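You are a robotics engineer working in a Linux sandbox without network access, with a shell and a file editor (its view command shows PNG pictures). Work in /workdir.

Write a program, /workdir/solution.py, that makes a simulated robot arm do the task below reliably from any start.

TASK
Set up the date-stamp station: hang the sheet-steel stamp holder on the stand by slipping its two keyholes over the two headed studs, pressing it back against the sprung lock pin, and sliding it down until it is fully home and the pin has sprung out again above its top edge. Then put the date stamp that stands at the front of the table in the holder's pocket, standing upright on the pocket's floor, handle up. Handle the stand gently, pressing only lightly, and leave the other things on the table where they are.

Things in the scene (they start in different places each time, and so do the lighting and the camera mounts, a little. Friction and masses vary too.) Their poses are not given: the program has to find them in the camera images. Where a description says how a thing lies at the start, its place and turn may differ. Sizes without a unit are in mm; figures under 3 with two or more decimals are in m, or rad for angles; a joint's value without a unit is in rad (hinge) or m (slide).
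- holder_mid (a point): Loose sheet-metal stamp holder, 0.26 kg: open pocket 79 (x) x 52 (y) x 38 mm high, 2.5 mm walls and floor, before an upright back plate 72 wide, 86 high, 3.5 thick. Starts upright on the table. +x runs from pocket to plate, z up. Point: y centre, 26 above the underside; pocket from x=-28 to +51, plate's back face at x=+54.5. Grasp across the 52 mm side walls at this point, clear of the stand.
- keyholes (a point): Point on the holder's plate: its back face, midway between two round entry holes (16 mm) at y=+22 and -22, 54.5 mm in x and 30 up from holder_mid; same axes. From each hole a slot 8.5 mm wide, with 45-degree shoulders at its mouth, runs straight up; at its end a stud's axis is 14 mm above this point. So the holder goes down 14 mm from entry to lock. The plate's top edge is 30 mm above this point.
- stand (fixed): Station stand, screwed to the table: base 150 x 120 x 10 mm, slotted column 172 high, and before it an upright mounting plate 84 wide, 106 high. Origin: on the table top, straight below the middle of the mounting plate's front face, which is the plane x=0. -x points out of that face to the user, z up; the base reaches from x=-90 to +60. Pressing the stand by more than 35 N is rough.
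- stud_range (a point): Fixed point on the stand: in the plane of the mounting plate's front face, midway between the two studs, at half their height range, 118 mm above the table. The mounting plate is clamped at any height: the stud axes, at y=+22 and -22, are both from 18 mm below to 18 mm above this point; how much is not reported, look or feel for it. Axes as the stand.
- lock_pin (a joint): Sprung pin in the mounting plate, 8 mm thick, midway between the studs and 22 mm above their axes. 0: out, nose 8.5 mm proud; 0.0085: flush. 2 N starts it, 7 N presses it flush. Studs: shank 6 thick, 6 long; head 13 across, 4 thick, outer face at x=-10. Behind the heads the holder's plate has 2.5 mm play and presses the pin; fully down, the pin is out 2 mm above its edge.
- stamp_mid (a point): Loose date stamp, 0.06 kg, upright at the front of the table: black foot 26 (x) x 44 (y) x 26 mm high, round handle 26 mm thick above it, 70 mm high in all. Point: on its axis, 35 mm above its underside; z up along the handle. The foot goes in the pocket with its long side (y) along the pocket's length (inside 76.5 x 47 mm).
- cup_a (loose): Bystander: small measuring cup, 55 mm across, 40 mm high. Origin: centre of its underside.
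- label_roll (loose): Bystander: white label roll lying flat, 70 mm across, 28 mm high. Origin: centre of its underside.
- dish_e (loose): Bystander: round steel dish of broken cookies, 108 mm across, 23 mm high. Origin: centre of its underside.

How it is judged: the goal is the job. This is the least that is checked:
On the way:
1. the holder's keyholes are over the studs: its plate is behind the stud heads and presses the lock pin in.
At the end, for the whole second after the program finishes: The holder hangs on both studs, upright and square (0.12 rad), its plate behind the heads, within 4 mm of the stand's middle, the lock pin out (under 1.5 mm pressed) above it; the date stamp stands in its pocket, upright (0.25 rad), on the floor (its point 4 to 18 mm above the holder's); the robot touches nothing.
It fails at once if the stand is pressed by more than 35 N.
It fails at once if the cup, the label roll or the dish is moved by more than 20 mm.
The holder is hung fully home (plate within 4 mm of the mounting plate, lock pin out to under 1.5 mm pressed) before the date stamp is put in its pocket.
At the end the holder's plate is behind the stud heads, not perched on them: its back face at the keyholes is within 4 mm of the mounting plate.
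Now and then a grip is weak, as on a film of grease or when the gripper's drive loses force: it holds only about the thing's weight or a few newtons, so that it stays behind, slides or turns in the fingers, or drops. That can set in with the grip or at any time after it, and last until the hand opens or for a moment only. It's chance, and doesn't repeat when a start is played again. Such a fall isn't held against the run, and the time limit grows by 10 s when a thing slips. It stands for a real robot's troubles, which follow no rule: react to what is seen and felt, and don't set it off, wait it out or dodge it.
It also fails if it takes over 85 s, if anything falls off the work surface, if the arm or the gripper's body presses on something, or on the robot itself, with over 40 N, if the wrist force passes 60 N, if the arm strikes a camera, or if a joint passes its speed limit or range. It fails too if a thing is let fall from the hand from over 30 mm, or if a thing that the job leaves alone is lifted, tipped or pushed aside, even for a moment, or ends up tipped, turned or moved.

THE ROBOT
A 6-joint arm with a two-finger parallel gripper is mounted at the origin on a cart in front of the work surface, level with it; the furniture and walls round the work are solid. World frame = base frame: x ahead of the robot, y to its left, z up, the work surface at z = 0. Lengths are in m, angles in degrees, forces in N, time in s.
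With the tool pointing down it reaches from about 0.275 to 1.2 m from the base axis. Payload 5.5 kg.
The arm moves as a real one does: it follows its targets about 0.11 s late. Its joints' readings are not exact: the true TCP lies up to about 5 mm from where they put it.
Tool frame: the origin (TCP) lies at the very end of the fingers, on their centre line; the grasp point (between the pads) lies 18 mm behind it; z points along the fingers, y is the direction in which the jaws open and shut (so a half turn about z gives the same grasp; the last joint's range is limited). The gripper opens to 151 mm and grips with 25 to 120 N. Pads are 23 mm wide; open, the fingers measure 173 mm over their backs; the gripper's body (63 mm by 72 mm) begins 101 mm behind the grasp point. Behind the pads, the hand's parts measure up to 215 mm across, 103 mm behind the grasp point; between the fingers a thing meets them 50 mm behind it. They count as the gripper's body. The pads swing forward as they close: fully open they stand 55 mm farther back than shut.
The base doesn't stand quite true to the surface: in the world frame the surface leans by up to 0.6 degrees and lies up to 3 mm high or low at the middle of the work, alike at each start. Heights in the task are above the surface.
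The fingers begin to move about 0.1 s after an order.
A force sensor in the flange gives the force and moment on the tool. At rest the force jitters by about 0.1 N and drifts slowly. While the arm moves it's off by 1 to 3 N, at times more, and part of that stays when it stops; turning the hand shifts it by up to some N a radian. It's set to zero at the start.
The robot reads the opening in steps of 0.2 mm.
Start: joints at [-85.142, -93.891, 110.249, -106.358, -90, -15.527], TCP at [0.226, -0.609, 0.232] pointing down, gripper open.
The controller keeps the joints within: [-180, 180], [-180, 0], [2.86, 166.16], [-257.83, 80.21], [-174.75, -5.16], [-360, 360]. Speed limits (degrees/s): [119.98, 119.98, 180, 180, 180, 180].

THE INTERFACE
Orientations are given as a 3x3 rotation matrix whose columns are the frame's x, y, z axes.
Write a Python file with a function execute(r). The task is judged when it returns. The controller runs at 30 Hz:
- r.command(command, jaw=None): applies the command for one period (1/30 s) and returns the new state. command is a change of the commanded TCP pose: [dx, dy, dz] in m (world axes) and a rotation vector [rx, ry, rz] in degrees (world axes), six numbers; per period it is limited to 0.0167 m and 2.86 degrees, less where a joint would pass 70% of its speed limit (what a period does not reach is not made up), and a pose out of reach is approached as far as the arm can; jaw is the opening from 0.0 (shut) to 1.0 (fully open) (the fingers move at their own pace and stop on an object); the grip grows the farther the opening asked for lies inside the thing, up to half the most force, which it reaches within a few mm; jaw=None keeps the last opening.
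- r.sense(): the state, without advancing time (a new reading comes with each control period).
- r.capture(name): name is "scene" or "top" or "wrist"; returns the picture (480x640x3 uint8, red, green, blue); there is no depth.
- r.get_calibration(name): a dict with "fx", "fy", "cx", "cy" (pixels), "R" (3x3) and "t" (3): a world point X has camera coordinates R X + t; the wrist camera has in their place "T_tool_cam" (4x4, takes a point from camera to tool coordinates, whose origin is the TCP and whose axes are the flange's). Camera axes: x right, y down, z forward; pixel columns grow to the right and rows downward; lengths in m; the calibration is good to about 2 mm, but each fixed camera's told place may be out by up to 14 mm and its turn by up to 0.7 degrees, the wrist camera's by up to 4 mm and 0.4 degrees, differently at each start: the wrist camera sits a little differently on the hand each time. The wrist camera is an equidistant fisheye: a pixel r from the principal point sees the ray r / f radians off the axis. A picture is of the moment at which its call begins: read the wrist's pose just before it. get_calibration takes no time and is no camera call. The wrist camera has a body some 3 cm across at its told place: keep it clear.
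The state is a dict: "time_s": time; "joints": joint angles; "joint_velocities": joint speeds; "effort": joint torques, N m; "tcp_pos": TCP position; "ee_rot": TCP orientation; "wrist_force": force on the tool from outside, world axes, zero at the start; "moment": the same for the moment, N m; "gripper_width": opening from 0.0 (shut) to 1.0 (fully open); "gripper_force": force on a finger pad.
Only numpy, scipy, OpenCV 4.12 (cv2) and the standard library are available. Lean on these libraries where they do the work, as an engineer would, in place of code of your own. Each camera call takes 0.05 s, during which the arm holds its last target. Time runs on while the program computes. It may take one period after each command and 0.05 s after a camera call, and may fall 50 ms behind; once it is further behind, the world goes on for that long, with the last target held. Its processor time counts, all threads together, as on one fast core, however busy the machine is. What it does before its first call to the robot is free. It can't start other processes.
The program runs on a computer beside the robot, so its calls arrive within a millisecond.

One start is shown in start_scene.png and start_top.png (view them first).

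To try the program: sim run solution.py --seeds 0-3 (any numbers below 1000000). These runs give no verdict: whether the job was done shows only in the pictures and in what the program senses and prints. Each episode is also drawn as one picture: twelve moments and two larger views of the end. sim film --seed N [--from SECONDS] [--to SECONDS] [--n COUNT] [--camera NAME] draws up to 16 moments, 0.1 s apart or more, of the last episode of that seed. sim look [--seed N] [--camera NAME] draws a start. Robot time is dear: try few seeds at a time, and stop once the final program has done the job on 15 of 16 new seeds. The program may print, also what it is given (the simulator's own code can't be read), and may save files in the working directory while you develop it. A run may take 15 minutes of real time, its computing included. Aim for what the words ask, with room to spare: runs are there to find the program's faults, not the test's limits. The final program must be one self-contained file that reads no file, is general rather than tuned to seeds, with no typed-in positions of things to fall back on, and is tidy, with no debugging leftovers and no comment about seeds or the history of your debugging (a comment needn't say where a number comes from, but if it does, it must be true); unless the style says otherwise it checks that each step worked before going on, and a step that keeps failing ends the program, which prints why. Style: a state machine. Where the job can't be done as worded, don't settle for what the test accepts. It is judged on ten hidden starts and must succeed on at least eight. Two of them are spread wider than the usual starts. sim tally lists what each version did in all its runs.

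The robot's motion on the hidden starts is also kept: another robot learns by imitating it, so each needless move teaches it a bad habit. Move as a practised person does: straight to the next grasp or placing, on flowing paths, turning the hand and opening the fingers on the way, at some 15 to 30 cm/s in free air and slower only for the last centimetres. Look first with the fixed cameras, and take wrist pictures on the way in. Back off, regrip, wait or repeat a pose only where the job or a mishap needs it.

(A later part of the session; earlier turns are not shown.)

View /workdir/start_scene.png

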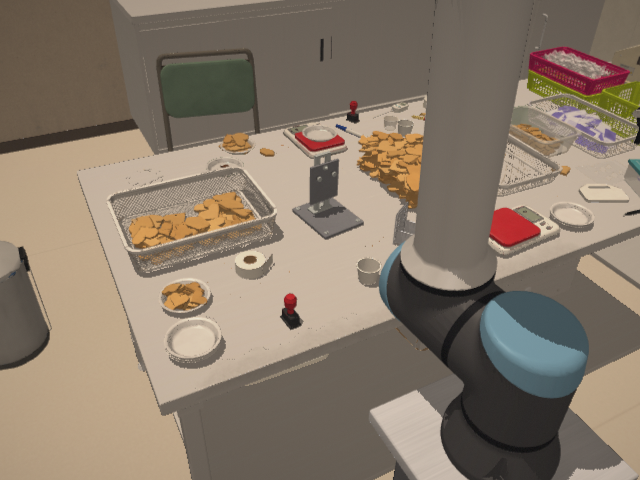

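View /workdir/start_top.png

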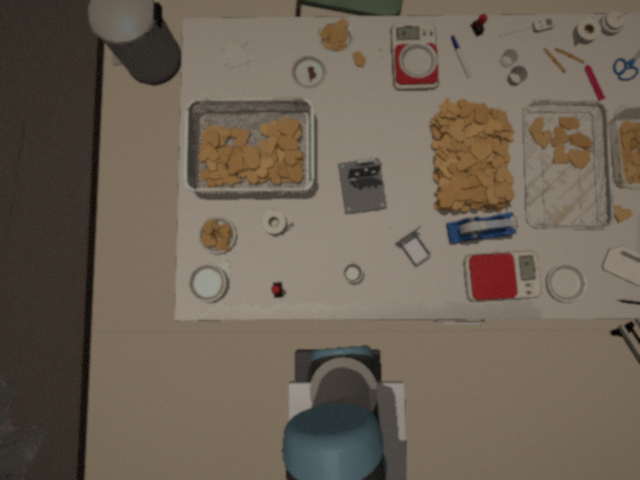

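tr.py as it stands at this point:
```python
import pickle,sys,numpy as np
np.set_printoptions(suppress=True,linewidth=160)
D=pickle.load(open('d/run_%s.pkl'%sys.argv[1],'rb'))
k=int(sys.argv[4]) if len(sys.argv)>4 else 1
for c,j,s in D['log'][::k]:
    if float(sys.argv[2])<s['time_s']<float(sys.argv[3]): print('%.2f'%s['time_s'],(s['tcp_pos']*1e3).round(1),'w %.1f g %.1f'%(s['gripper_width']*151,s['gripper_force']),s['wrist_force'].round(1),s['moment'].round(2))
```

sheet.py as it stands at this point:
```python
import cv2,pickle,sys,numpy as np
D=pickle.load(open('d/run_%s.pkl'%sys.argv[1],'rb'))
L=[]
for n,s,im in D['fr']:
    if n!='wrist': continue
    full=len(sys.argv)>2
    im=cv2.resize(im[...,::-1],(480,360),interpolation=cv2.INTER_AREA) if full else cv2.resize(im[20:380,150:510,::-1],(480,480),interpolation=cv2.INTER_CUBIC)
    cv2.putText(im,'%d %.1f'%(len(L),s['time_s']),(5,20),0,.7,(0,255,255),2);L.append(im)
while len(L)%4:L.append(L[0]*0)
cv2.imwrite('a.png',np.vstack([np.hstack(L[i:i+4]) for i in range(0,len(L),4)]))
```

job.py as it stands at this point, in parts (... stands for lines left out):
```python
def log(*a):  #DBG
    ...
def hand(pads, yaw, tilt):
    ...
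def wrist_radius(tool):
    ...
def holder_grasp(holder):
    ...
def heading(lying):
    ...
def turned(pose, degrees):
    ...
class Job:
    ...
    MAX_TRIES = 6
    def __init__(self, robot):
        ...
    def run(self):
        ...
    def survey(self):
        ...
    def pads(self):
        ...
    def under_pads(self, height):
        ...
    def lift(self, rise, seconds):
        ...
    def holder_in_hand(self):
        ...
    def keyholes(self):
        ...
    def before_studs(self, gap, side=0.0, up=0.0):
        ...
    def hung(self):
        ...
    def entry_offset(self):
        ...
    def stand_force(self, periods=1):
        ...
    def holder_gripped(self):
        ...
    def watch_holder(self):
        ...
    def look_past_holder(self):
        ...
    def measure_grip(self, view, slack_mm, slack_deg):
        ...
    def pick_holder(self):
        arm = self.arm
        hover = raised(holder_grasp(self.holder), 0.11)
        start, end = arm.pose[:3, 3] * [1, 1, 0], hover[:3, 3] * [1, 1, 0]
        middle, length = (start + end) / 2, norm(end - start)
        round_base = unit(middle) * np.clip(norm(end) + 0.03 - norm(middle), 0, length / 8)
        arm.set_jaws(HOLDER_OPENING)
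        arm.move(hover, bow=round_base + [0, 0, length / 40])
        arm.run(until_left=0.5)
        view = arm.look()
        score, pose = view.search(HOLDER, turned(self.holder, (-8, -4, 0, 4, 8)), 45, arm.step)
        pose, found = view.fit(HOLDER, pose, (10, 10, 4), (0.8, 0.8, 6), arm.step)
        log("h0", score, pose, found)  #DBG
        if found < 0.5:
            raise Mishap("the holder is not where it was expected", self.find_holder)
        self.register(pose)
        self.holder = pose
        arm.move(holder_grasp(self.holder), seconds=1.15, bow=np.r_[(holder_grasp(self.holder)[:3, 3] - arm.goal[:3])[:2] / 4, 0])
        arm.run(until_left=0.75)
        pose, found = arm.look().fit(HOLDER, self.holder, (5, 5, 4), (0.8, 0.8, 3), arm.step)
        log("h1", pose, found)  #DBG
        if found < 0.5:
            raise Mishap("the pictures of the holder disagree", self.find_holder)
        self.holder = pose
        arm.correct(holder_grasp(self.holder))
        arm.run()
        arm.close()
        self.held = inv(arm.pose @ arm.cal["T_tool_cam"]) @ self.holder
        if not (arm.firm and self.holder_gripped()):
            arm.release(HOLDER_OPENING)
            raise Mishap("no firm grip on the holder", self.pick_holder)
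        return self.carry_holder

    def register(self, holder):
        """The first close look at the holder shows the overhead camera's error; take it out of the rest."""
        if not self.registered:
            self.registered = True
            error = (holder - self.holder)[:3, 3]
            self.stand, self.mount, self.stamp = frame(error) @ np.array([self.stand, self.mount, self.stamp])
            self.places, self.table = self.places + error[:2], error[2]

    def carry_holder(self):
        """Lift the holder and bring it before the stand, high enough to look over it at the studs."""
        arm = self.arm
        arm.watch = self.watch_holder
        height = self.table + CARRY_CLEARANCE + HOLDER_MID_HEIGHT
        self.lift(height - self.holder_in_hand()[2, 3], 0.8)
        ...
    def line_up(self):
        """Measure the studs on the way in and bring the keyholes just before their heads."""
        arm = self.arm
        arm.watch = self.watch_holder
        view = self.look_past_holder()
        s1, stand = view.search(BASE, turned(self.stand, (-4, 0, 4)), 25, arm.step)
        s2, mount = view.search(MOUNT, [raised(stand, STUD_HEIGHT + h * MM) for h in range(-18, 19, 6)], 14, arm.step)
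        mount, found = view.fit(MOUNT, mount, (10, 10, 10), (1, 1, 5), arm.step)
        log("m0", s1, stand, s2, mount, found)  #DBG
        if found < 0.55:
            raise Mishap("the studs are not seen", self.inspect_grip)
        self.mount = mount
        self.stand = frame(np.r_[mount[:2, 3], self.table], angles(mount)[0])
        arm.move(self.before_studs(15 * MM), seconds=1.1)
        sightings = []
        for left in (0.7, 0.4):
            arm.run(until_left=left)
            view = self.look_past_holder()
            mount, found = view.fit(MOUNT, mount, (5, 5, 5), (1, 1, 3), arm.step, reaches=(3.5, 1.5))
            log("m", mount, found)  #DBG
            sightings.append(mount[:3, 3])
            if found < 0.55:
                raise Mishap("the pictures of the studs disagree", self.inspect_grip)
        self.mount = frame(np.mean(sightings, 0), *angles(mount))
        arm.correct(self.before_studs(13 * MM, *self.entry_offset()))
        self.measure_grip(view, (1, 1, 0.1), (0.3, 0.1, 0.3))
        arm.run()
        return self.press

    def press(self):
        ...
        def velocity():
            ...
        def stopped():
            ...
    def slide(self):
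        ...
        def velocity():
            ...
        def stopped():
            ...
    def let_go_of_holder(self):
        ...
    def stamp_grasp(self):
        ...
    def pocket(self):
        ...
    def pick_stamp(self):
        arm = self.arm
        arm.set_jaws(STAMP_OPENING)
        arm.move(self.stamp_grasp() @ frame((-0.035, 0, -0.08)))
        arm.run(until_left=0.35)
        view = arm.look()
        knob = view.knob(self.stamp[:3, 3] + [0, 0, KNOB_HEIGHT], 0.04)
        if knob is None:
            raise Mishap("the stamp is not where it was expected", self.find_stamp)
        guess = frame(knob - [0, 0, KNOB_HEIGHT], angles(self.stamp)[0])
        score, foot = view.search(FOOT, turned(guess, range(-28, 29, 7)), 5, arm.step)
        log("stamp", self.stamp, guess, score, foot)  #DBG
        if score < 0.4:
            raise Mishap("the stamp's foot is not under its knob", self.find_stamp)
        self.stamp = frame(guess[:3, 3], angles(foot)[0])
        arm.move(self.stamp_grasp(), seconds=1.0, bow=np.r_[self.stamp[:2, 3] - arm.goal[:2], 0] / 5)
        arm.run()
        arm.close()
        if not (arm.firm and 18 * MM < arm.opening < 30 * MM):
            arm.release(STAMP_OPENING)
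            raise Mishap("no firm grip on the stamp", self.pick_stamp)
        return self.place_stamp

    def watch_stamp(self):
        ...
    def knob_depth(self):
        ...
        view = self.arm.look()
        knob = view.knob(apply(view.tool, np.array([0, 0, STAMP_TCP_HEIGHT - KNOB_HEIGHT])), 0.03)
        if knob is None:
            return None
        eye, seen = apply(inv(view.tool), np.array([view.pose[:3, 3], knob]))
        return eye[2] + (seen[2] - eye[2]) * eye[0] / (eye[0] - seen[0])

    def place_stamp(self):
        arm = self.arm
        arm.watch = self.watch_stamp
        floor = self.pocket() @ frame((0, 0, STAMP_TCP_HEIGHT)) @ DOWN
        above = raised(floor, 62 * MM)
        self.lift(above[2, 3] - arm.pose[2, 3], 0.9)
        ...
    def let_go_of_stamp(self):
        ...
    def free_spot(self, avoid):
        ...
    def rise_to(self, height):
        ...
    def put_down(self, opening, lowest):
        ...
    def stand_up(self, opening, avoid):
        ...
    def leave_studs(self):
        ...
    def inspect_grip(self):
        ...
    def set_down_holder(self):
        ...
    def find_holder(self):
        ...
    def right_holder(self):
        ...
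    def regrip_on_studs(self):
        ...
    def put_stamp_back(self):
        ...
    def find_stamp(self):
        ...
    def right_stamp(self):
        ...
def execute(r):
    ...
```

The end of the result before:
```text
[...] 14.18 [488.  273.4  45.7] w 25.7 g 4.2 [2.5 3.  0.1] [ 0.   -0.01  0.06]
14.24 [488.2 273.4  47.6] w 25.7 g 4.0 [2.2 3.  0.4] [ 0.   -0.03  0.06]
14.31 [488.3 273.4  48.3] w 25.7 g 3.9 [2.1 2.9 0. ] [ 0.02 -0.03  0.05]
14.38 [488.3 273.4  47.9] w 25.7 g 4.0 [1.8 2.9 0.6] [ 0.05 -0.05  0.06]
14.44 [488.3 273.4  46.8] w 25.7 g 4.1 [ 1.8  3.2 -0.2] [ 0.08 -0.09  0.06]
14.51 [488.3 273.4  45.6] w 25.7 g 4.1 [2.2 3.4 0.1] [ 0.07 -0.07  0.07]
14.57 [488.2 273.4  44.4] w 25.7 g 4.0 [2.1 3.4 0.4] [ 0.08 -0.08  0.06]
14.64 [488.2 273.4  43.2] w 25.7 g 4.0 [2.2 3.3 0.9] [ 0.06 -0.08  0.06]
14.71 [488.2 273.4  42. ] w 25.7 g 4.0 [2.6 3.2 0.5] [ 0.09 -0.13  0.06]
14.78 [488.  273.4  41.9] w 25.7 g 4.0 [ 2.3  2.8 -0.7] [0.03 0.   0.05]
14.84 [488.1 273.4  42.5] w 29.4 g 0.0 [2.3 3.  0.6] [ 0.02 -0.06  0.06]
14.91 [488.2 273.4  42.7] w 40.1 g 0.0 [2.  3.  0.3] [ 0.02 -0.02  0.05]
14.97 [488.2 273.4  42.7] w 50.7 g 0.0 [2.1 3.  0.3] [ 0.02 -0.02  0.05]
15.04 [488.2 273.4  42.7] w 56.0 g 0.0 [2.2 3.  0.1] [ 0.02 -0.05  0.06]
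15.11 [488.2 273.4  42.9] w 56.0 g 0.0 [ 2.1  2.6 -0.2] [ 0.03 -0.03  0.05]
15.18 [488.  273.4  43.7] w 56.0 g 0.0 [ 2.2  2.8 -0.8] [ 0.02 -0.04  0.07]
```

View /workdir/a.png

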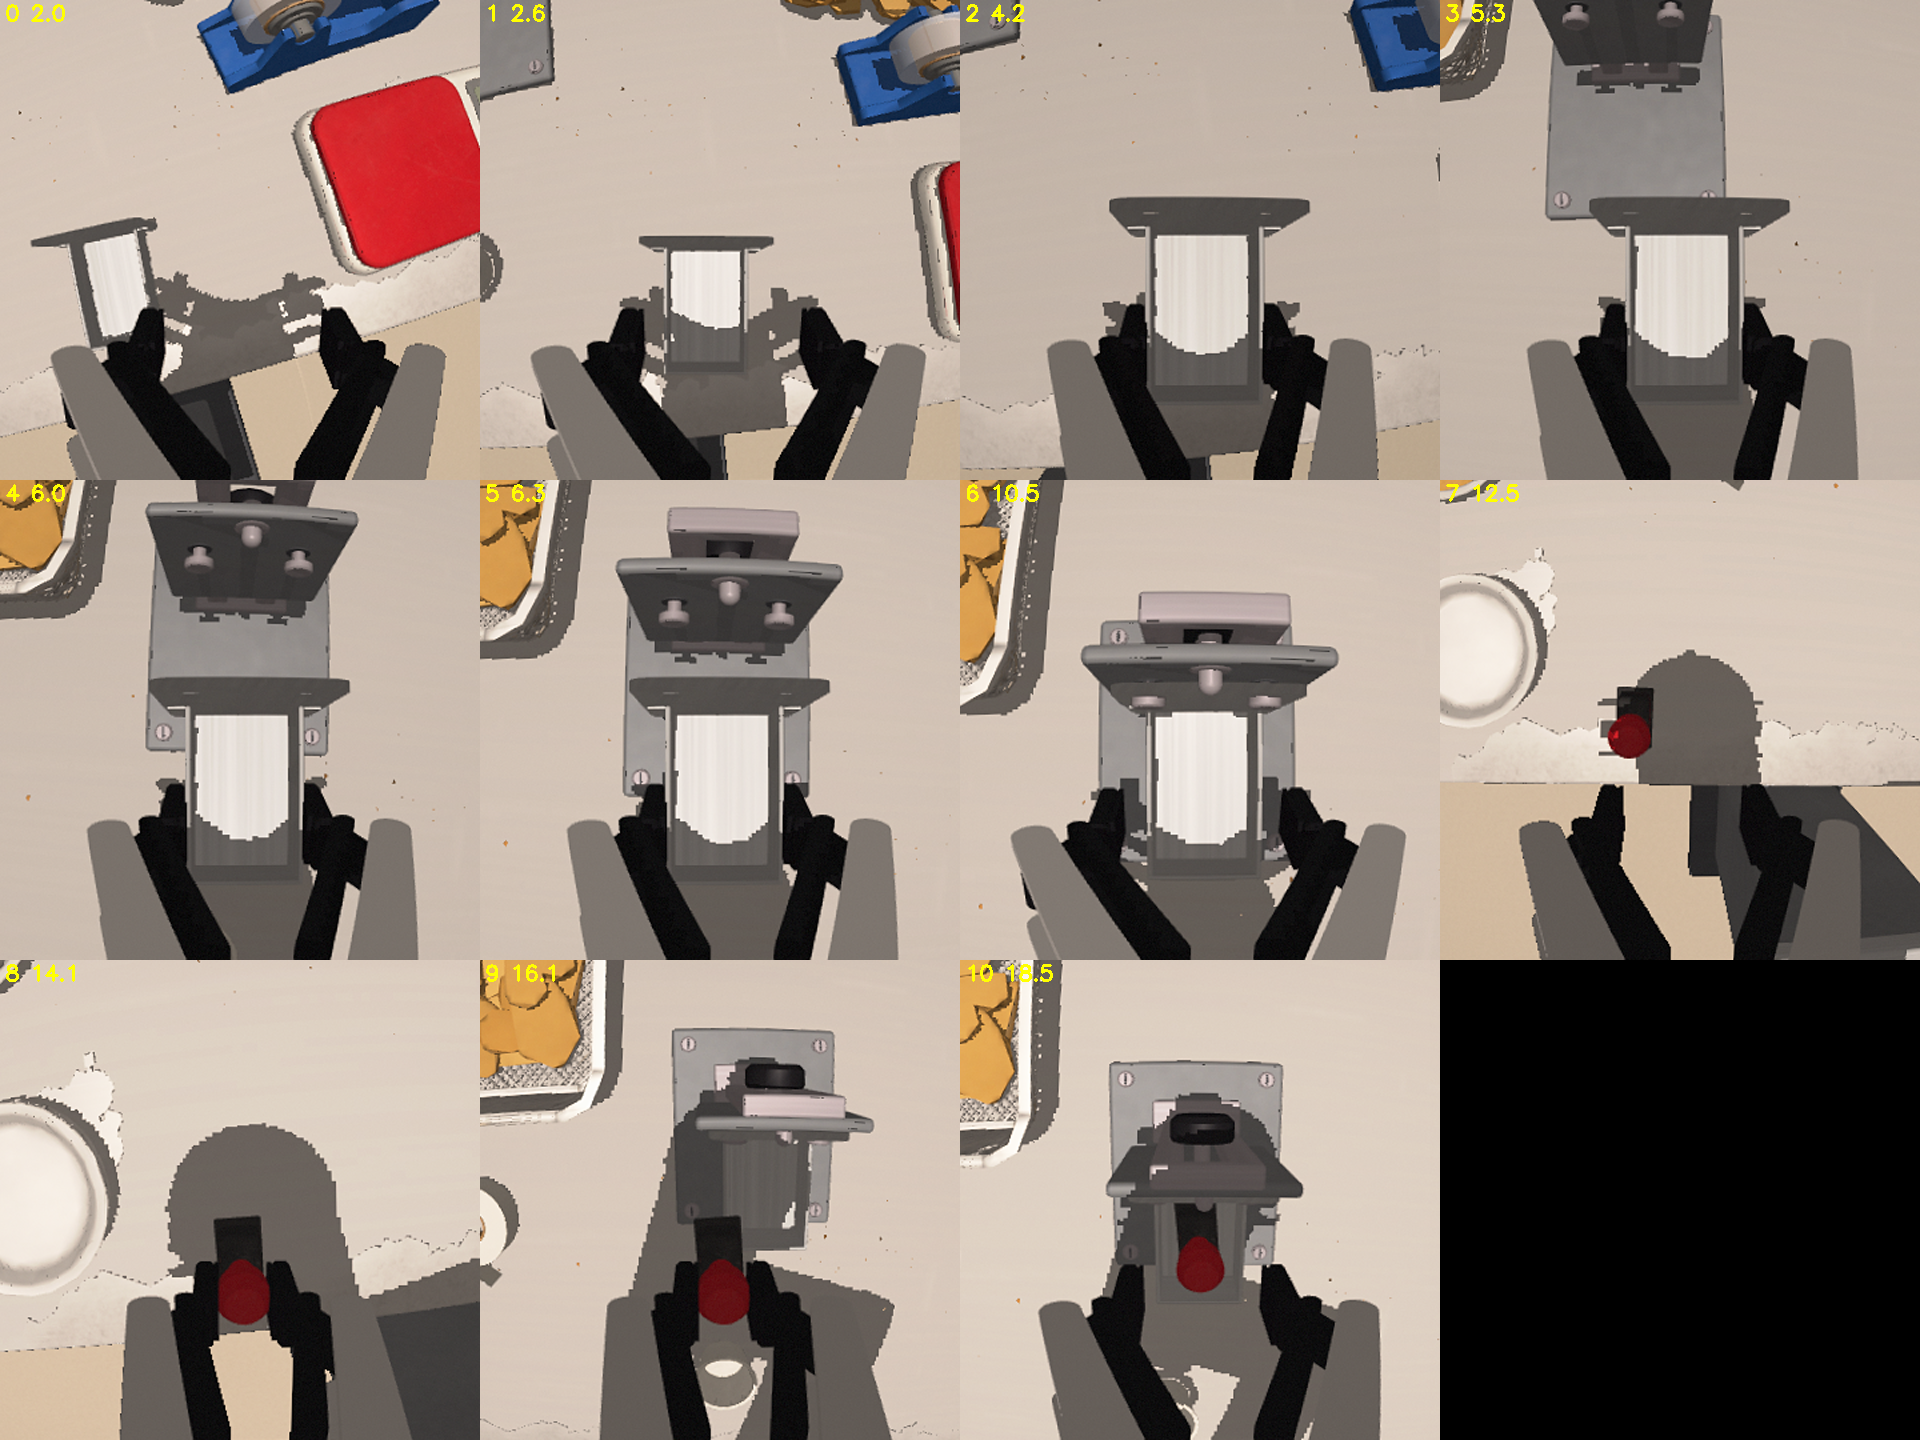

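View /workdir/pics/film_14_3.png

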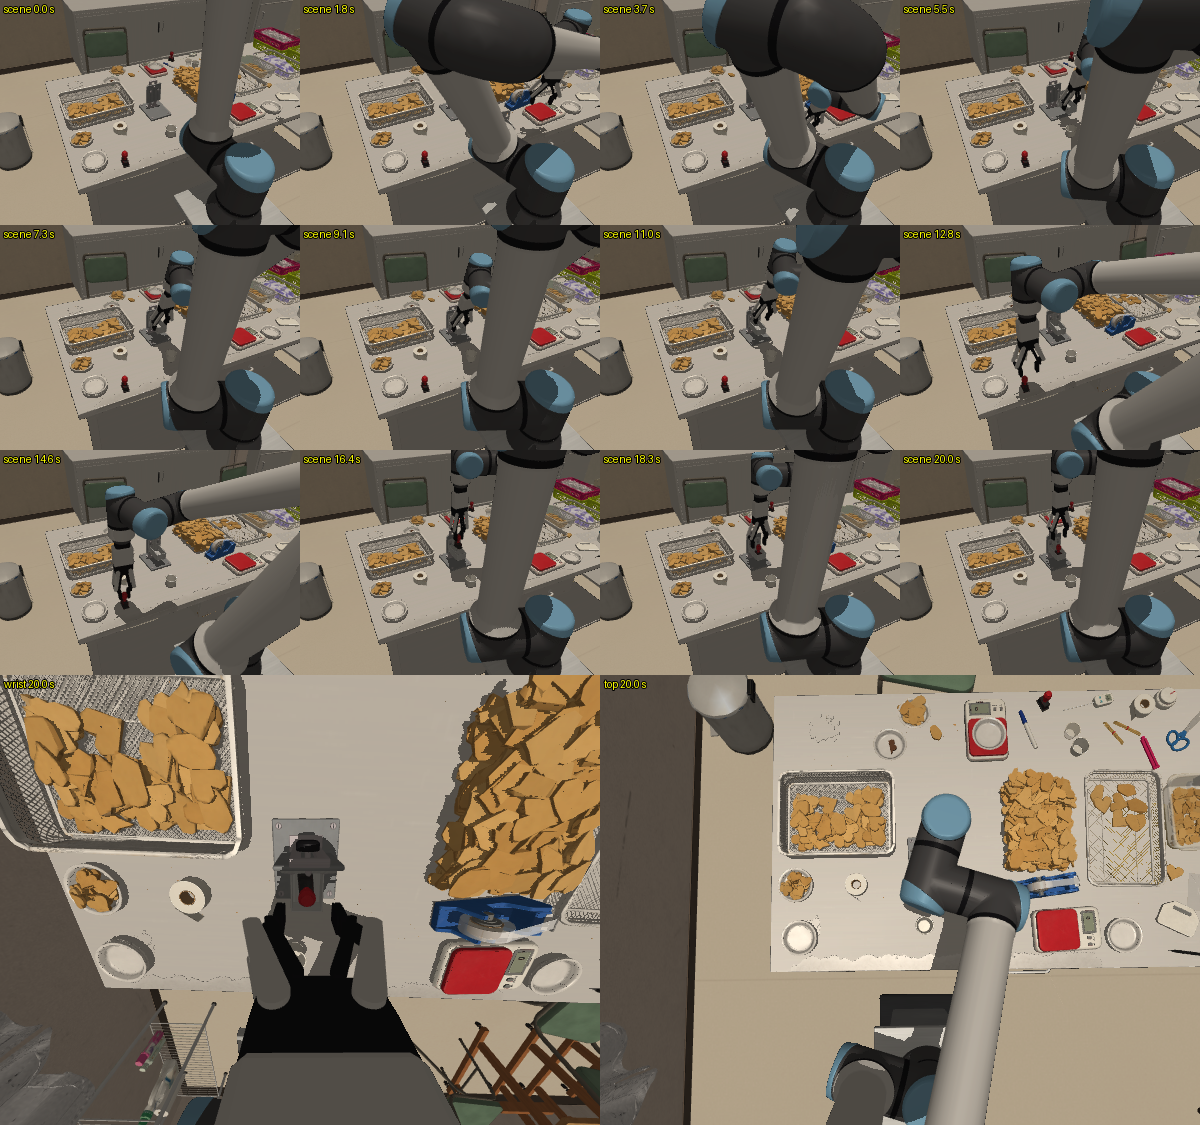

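```bash
cd /workdir; python3 - <<'E'
s=open('job.py').read()
s=s.replace('''                raise Mishap("the pictures of the studs disagree", self.inspect_grip)
''','''                raise Mishap("the pictures of the studs disagree", self.inspect_grip)
            if len(sightings) == 1:
                self.measure_grip(view, (2, 1, 0.3), (0.3, 1, 0.3))
''').replace("        self.measure_grip(view, (1, 1, 0.1), (0.3, 0.1, 0.3))\n","")
s=s.replace('''        self.stamp = frame(guess[:3, 3], angles(foot)[0])
''','''        foot, _ = view.fit(FOOT, foot, (3, 3, 1), (0.5, 0.5, 8), arm.step, reaches=(3, 2))
        log("foot", foot)  #DBG
        self.stamp = frame(guess[:3, 3], angles(foot)[0])
''')
open('job.py','w').write(s)
E
cat > fault.py <<'E'
_cmd=_Rec.command
def _faulty(s,c,jaw=None):
    F=FAULTS.get(int(abs(s.cal['top']['t'][0]*1e6)),[])
    if not hasattr(s,'ph'): s.ph=0; s.t0=None; s.k=0
    st=s.r.sense(); t=st['time_s']
    if s.k<len(F):
        state,delay,force,dur=F[s.k]
        if s.t0 is None and getattr(s,'now','')==state: s.t0=t
        if s.ph==0 and s.t0 is not None and t>s.t0+delay:
            s.ph=1; s.j=(52 if st['gripper_width']>.25 else 26)+(0 if force else 6); print('FAULT',t,F[s.k])
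        if s.ph==1:
            if jaw>0 or t>s.t0+delay+dur: s.ph=0; s.t0=None; s.k+=1
            else:
                if force and t>s.t0+delay+.15: s.j+=np.clip((st['gripper_force']-force)*0.01,-.05,.05) if st['gripper_force']>0.05 else -1
                jaw=max(s.j-(0.12 if force else 0),0)/151
    return _cmd(s,c,jaw)
_Rec.command=_faulty
E
cat > f1.py <<'E'
FAULTS={84352:[('carry_holder',0.9,1.8,9)],85169:[('line_up',.6,0,.3)],89508:[('place_stamp',1.1,0,.3)],69819:[('press',.7,2.5,9)]}
E
cat lib.py job.py wrap.py fault.py f1.py > dev.py; sim run dev.py --seeds 0-3 > o.txt; grep -v -E "^    (m|h0|h1|m0) " o.txt
```

```text
seed 0: ran (36.78 s, 0.78 s of it while the program computed)
  peaks (forces smoothed over 0.04 s; joint_speed as a share of its limit): {'wrist_N': 13.83, 'joint_speed': 0.55}
  printed:
    == 0.0 survey
    [665.0, 2.5, 0.0, -16.0, 0.0, 0.0] [497.5, -160.0, 26.0, 24.0, 0.0, 0.0] [451.0, 249.0, 0.0, 10.0, 0.0, 0.0]
    == 0.0 pick_holder
    == 3.98 carry_holder
    grip [-0.7, -1.2, -0.7, 0.4, -0.3, -0.0] 0.59
    carry_holder: the holder has moved in the fingers; going on with inspect_grip.
    == 4.6 inspect_grip
    inspect [0.7, -1.3, -0.8, 0.3, 2.4, 0.3] 0.94
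    == 4.7 carry_holder
    FAULT 4.9167 ('carry_holder', 0.9, 1.8, 9)
    carry_holder: the grip on the holder gave way; going on with inspect_grip.
    == 5.05 inspect_grip
    == 5.15 set_down_holder
    == 6.52 find_holder
    find 0.26 [479.55, -181.35, 31.79] 0.24
    find 0.87 [477.02, -170.72, 59.62] 0.94
    == 7.58 right_holder
    == 16.34 find_holder
    find 0.61 [472.42, -183.22, 29.16] 0.87
    find 0.71 [449.29, -173.2, 62.49] 0.63
    == 18.38 pick_holder
    == 20.47 carry_holder
    grip [0.7, -1.3, 0.3, 0.2, -0.0, -0.0] 0.95
    == 22.58 line_up
    grip [0.1, -0.1, -0.0, -0.0, -0.0, 0.1] 0.95
    == 24.03 press
    pressed [0.15, 0.02, -0.36] [-12.86, -0.37, 2.75]
    == 25.33 slide
    slid [-0.26, -0.01, -14.35] [-0.75, 0.28, 4.37]
    == 27.43 let_go_of_holder
    hung [-1.5, 0.2, -12.4, -0.0, -1.6, 0.2] 0.63 2.38
    == 28.15 pick_stamp
    stamp [444.9, 245.9, 4.1, 10.0, 0.0, 0.0] [443.5, 245.8, 4.1, 10.0, 0.0, 0.0] 0.71 [442.4, 246.6, 4.1, 3.0, 0.0, 0.0]
    foot [442.4, 245.8, 4.1, 5.6, -0.1, 0.6]
    == 31.07 place_stamp
    depth -14.65 -14.51
    floor 1.0 -0.27 [-1.04, 0.35, 5.7]
    == 34.47 let_go_of_stamp
    knob [-0.25, 0.23, 0.0]
    Done: the holder is locked on the stand and the stamp stands in its pocket.
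    d/run_84352.pkl
seed 1: ran (24.88 s, 0.38 s of it while the program computed)
  peaks (forces smoothed over 0.04 s; joint_speed as a share of its limit): {'wrist_N': 11.76, 'joint_speed': 0.38}
  printed:
    == 0.0 survey
    [650.0, 7.5, 0.0, 12.0, 0.0, 0.0] [455.0, -117.5, 26.0, 6.0, 0.0, 0.0] [473.1, 287.9, 0.0, -30.0, 0.0, 0.0]
    == 0.0 pick_holder
    == 4.05 carry_holder
    grip [-0.4, 2.2, -0.8, 0.4, 0.2, -0.0] 0.59
    carry_holder: the holder has moved in the fingers; going on with inspect_grip.
    == 4.67 inspect_grip
    inspect [0.9, 2.2, -0.5, 0.2, 2.8, 0.0] 0.98
    == 4.77 carry_holder
    grip [-0.0, 0.0, 0.0, -0.0, 0.0, 0.0] 0.97
    == 6.07 line_up
    FAULT 6.7667 ('line_up', 0.6, 0, 0.3)
    line_up: the grip on the holder gave way; going on with inspect_grip.
    == 6.9 inspect_grip
    == 7.0 set_down_holder
    == 7.0 find_holder
    find 0.64 [562.98, -27.98, 39.95] 0.96
    find 0.67 [601.79, -5.7, 55.71] 0.42
    == 7.97 pick_holder
    == 10.03 carry_holder
    grip [1.4, 2.2, -0.2, -1.0, -0.1, 0.4] 0.96
    == 10.65 line_up
    grip [-0.0, -0.0, -0.0, 0.0, 0.0, 0.0] 0.97
    == 12.1 press
    pressed [0.31, 0.04, -0.32] [-13.48, -0.2, 2.22]
    == 13.4 slide
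    slid [-0.16, 0.0, -13.81] [-0.88, 0.8, 3.41]
    == 15.27 let_go_of_holder
    hung [-1.3, 0.3, -12.9, 0.0, -1.7, -0.5] 0.66 2.28
    == 15.98 pick_stamp
    stamp [483.2, 264.3, 4.1, -30.0, 0.0, 0.0] [488.3, 273.3, 4.1, -30.0, 0.0, 0.0] 0.76 [487.0, 275.0, 4.1, -30.0, 0.0, 0.0]
    foot [487.9, 273.2, 3.9, -30.3, -0.0, 0.0]
    == 19.13 place_stamp
    depth -13.96 -13.51
    floor 1.0 1.06 [-0.94, 0.05, 5.55]
    == 22.57 let_go_of_stamp
    knob [-1.48, 3.0, -0.0]
    Done: the holder is locked on the stand and the stamp stands in its pocket.
    d/run_85169.pkl
seed 2: stopped at 18.80 s: the arm or the gripper's body pressed on something with over 40 N (gripper body on mesh_tray_front_c6) (18.8 s, 0.17 s of it while the program computed)
  peaks (forces smoothed over 0.04 s; joint_speed as a share of its limit): {'wrist_N': 40.26, 'joint_speed': 0.44}
  printed:
    == 0.0 survey
    [682.5, -7.5, 0.0, -16.0, 0.0, 0.0] [482.5, -100.0, 26.0, -12.0, 0.0, 0.0] [452.4, 223.8, 0.0, -70.0, 0.0, 0.0]
    == 0.0 pick_holder
    == 4.14 carry_holder
    grip [1.0, -1.0, -0.4, 0.4, 0.0, -0.2] 0.9
    == 5.49 line_up
    grip [0.0, -0.0, 0.1, -0.0, -0.0, -0.0] 0.91
    == 6.94 press
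    pressed [-0.21, 0.04, -0.41] [-12.54, -0.65, 1.71]
    == 8.18 slide
    slid [-0.61, -0.18, -14.51] [-1.64, -0.14, 4.42]
    == 10.34 let_go_of_holder
    hung [-2.0, 0.5, -11.2, 0.2, -2.2, -0.2] 0.6 3.15
    == 11.06 pick_stamp
    stamp [437.8, 227.7, 2.5, -70.0, 0.0, 0.0] [444.2, 219.5, 2.5, -70.0, 0.0, 0.0] 0.83 [442.1, 219.5, 2.5, -63.0, 0.0, 0.0]
    foot [443.2, 219.8, 3.2, -66.3, -0.2, -0.5]
    == 14.08 place_stamp
    FAULT 15.1917 ('place_stamp', 1.1, 0, 0.3)
    place_stamp: the stamp slipped out; going on with find_stamp.
    == 15.76 find_stamp
    find 0.46 [622.36, 111.5, 2.51] 0.74 [584.87, 89.94, 15.51]
    == 16.69 right_stamp
    d/run_89508.pkl
seed 3: ran (40.78 s, 0.78 s of it while the program computed)
  peaks (forces smoothed over 0.04 s; joint_speed as a share of its limit): {'wrist_N': 10.91, 'joint_speed': 0.47}
  printed:
    == 0.0 survey
    [680.0, -25.0, 0.0, 4.0, 0.0, 0.0] [405.0, -182.5, 26.0, -6.0, 0.0, 0.0] [372.2, 255.1, 0.0, 0.0, 0.0, 0.0]
    == 0.0 pick_holder
    == 3.76 carry_holder
    grip [1.0, -0.3, -0.5, -0.1, 0.0, -0.1] 0.87
    == 5.34 line_up
    grip [0.0, -0.1, -0.0, 0.0, -0.0, -0.1] 0.87
    == 6.79 press
    FAULT 7.525 ('press', 0.7, 2.5, 9)
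    press: the grip on the holder gave way; going on with inspect_grip.
    == 7.66 inspect_grip
    == 8.36 set_down_holder
    == 8.86 find_holder
    find 0.32 [619.24, 63.28, 27.94] 0.38
    find 0.86 [575.74, -22.58, 76.21] 0.9
    == 9.86 right_holder
    == 18.77 find_holder
    find 0.88 [493.93, -98.39, 29.9] 0.89
    find 0.76 [479.34, -83.02, 57.9] 0.76
    == 20.77 pick_holder
    == 22.92 carry_holder
    carry_holder: the grip on the holder gave way; going on with inspect_grip.
    == 23.19 inspect_grip
    inspect [0.2, -0.4, -3.7, 0.1, 4.0, 0.0] 0.92
    == 23.29 carry_holder
    grip [-0.0, -0.0, 0.1, 0.0, -0.0, 0.1] 0.94
    == 25.16 line_up
    line_up: the studs are not seen; going on with inspect_grip.
    == 25.41 inspect_grip
    inspect [-0.1, 0.0, 0.6, 0.0, -0.1, -0.3] 0.89
    == 25.51 carry_holder
    grip [-0.0, -0.0, -0.2, 0.0, 0.1, 0.1] 0.86
    == 26.18 line_up
    grip [0.0, -0.0, -0.1, -0.0, 0.0, 0.1] 0.9
    == 27.62 press
    pressed [0.12, 0.04, -0.33] [-12.44, 0.08, 2.42]
    == 28.89 slide
    slid [-0.34, -0.11, -13.69] [-0.83, 0.37, 3.83]
    == 30.72 let_go_of_holder
    hung [-2.1, 0.2, -12.7, 0.2, -2.5, -0.4] 0.65 3.1
    == 31.44 pick_stamp
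    stamp [366.9, 265.0, 5.7, 0.0, 0.0, 0.0] [376.7, 266.0, 5.7, 0.0, 0.0, 0.0] 0.74 [376.7, 266.9, 5.7, -7.0, 0.0, 0.0]
    foot [375.9, 266.1, 6.0, -2.4, -0.2, 0.3]
    == 34.79 place_stamp
    depth -14.09 -14.04
    floor 1.0 0.54 [-1.1, 0.5, 5.71]
    == 38.46 let_go_of_stamp
    knob [-0.55, 0.39, 0.0]
    Done: the holder is locked on the stand and the stamp stands in its pocket.
    d/run_69819.pkl
seed 0 drawn, picture: /workdir/pics/film_18_0.png
seed 1 drawn, picture: /workdir/pics/film_18_1.png
seed 2 drawn, picture: /workdir/pics/film_18_2.png
seed 3 drawn, picture: /workdir/pics/film_18_3.png
4 run
```

```bash
cd /workdir; python3 tr.py 69819 22.7 23.4; echo; python3 tr.py 85169 3.9 4.6; echo; python3 tr.py 89508 18.2 19; python3 sheet.py 89508 f; sim film --seed 2 --from 15 --to 18.8 --n 12
```

View /workdir/pics/film_18_2.png

View /workdir/a.png

```text
22.73 [497.4 -91.6   9.6] w 70.1 g 0.0 [-2.8 -1.5 -0.6] [-0.88  0.4   0.02]
22.76 [497.4 -91.6   9.6] w 65.1 g 0.0 [-2.7 -1.3 -0.5] [-0.89  0.41  0.02]
22.79 [497.4 -91.6   9.6] w 59.7 g 0.0 [-2.8 -1.3 -0.4] [-0.87  0.43  0.02]
22.82 [497.4 -91.6   9.6] w 54.4 g 0.0 [-3.  -1.4 -0.5] [-0.87  0.41  0.01]
22.86 [497.7 -91.7   9.8] w 50.5 g 61.7 [ 1.6 -0.5  9.9] [ 0.32 -0.66 -0.2 ]
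22.89 [497.9 -92.   10. ] w 50.5 g 62.9 [-2.1 -1.2  3.4] [-0.43  0.16 -0.06]
22.93 [497.9 -92.   10. ] w 50.5 g 63.3 [-2.  -1.9  5.4] [-0.38  0.03 -0.09]
22.96 [497.9 -91.9  10. ] w 50.5 g 63.3 [-2.1 -1.8  5.2] [-0.37  0.04 -0.08]
22.99 [497.9 -91.9  10. ] w 50.5 g 63.3 [-1.9 -1.8  4.7] [-0.43 -0.02 -0.1 ]
23.02 [497.9 -91.9  10. ] w 50.5 g 63.0 [-1.7 -1.9  2.6] [-0.65  0.04 -0.11]
23.06 [497.7 -91.8  10.1] w 50.5 g 62.5 [-2.4 -1.4 -2.3] [-1.1   0.45 -0.02]
23.09 [497.5 -91.7  10.3] w 50.5 g 62.5 [-2.9 -1.3 -3.5] [-1.13  0.55  0.02]
23.12 [497.3 -91.5  11.1] w 50.5 g 62.0 [-2.8 -1.2 -3.5] [-1.1   0.52  0.02]
23.16 [497.2 -91.4  12.5] w 51.3 g 32.8 [-2.8 -1.3 -3.6] [-1.06  0.58  0.04]
23.19 [497.1 -91.4  14.7] w 51.3 g 23.2 [-2.6 -1.  -3.6] [-1.06  0.51  0.04]
23.23 [497.1 -91.3  17.7] w 50.0 g 67.3 [-1.5 -1.6 -8.7] [-1.73  0.58 -0.07]
23.26 [497.1 -91.4  21.4] w 50.0 g 70.0 [-3.1 -1.  -3.7] [-1.19  0.62  0.04]
23.29 [497.2 -91.5  25.1] w 50.0 g 70.0 [-2.7 -1.4 -2.7] [-1.15  0.56  0.02]
23.38 [497.7 -91.9  31.6] w 50.0 g 69.9 [-2.1 -1.9 -1.7] [-1.14  0.49 -0.01]

3.92 [ 472.2 -141.4    8.6] w 59.7 g 0.0 [0.3 7.7 1.3] [-0.08  0.9   0.12]
3.95 [ 472.2 -141.5    8.6] w 54.4 g 0.1 [-0.4  6.8  1.6] [-0.12  0.97  0.11]
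3.98 [ 472.5 -141.7    8.9] w 50.7 g 62.7 [5.5 6.  7.3] [-0.38 -0.55 -0.03]
4.02 [ 472.6 -141.8    9.1] w 50.7 g 63.1 [1.  6.8 5.3] [-0.13  0.26  0.03]
4.05 [ 472.6 -141.8    9.1] w 50.7 g 63.5 [0.8 6.7 6.1] [-0.12  0.16  0.03]
4.08 [ 472.6 -141.8    9.1] w 50.7 g 63.5 [0.9 6.7 6.1] [-0.1   0.18  0.05]
4.12 [ 472.6 -141.8    9.1] w 50.7 g 63.5 [1.1 6.7 5.8] [-0.14  0.16  0.03]
4.15 [ 472.6 -141.8    9.1] w 50.7 g 63.4 [1.1 6.7 4.5] [-0.15  0.33  0.01]
4.18 [ 472.4 -141.7    9.2] w 50.7 g 62.6 [0.5 6.5 0.7] [-0.23  0.88  0.05]
4.22 [ 472.2 -141.5    9.4] w 50.7 g 62.5 [ 0.1  6.9 -1.8] [-0.11  1.26  0.1 ]
4.25 [ 472.  -141.3   10.1] w 50.5 g 62.5 [ 0.2  6.9 -2.4] [-0.08  1.29  0.13]
4.28 [ 471.9 -141.2   11.4] w 50.5 g 62.5 [ 0.3  7.6 -2.6] [-0.08  1.29  0.14]
4.32 [ 471.8 -141.1   13.5] w 50.5 g 63.0 [ 0.5  6.6 -4.4] [-0.25  1.84  0.1 ]
4.35 [ 471.7 -141.    16.5] w 50.5 g 62.9 [ 0.5  7.1 -2.7] [-0.11  1.37  0.13]
4.38 [ 471.7 -141.    20.3] w 50.5 g 62.9 [ 0.4  7.7 -2.5] [-0.14  1.39  0.13]
4.42 [ 471.8 -141.1   24.9] w 50.5 g 62.9 [ 0.6  6.7 -2.6] [-0.13  1.39  0.13]
4.45 [ 471.8 -141.1   30.3] w 50.5 g 62.9 [ 0.1  7.  -2.2] [-0.12  1.37  0.12]
4.48 [ 471.9 -141.2   36.3] w 50.5 g 62.9 [ 0.4  7.5 -2. ] [-0.14  1.35  0.12]
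4.52 [ 472.  -141.3   42.7] w 50.5 g 62.9 [ 1.   7.6 -1.5] [-0.12  1.33  0.11]

18.22 [629.1 117.6  91.4] w 46.0 g 0.0 [-0.2  3.5 -0.9] [ 0.88 -1.39 -0.01]
18.25 [629.7 118.1  90.4] w 46.0 g 0.0 [-0.5  3.9 -0.5] [ 0.86 -1.37  0.  ]
18.28 [630.2 118.4  89.4] w 46.0 g 0.0 [-0.6  3.7 -0.3] [ 0.84 -1.34 -0.  ]
18.32 [630.5 118.5  88.2] w 46.0 g 0.0 [-0.4  3.5 -0.1] [ 0.81 -1.31  0.01]
18.35 [630.6 118.6  86.7] w 46.0 g 0.0 [-0.5  3.   0. ] [ 0.79 -1.28  0.01]
18.38 [630.8 118.6  84.9] w 46.0 g 0.0 [-0.5  2.6  0.2] [ 0.77 -1.27  0.02]
18.42 [630.8 118.6  82.6] w 46.0 g 0.0 [-1.3  3.1 -0.1] [ 0.76 -1.25  0.01]
18.45 [630.9 118.6  79.8] w 46.0 g 0.0 [-0.8  3.7  0.2] [ 0.74 -1.26  0.02]
18.48 [630.9 118.6  76.6] w 46.0 g 0.0 [-0.6  3.6 -0.4] [ 0.77 -1.24  0.02]
18.52 [630.9 118.6  73. ] w 46.0 g 0.0 [-0.5  4.2 -1.3] [ 0.76 -1.26  0.02]
18.55 [630.9 118.6  69. ] w 46.0 g 0.0 [-1.2  4.  -1.3] [ 0.76 -1.26  0.02]
18.58 [630.9 118.6  64.8] w 46.0 g 0.0 [-1.1  3.7 -0.4] [ 0.77 -1.28  0.02]
18.62 [630.9 118.6  60.3] w 46.0 g 0.0 [-1.7  2.8 -0.5] [ 0.77 -1.28  0.03]
18.65 [630.8 118.6  55.8] w 46.0 g 0.0 [-0.9  3.  -0.4] [ 0.78 -1.29  0.02]
18.68 [630.8 118.6  51.2] w 46.0 g 0.0 [-0.4  3.2 -0.4] [ 0.79 -1.31  0.02]
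18.72 [630.7 118.6  46.8] w 46.0 g 0.0 [-0.7  3.4 -1.1] [ 0.79 -1.33  0.01]
18.75 [630.6 118.6  42.5] w 46.0 g 0.0 [-0.8  3.5 -1.1] [ 0.8  -1.33  0.03]
18.78 [630.6 118.5  38.5] w 46.0 g 0.0 [ 2.   9.5 15. ] [ 0.19  0.09 -0.39]
picture: /workdir/pics/part_1_2.png
```

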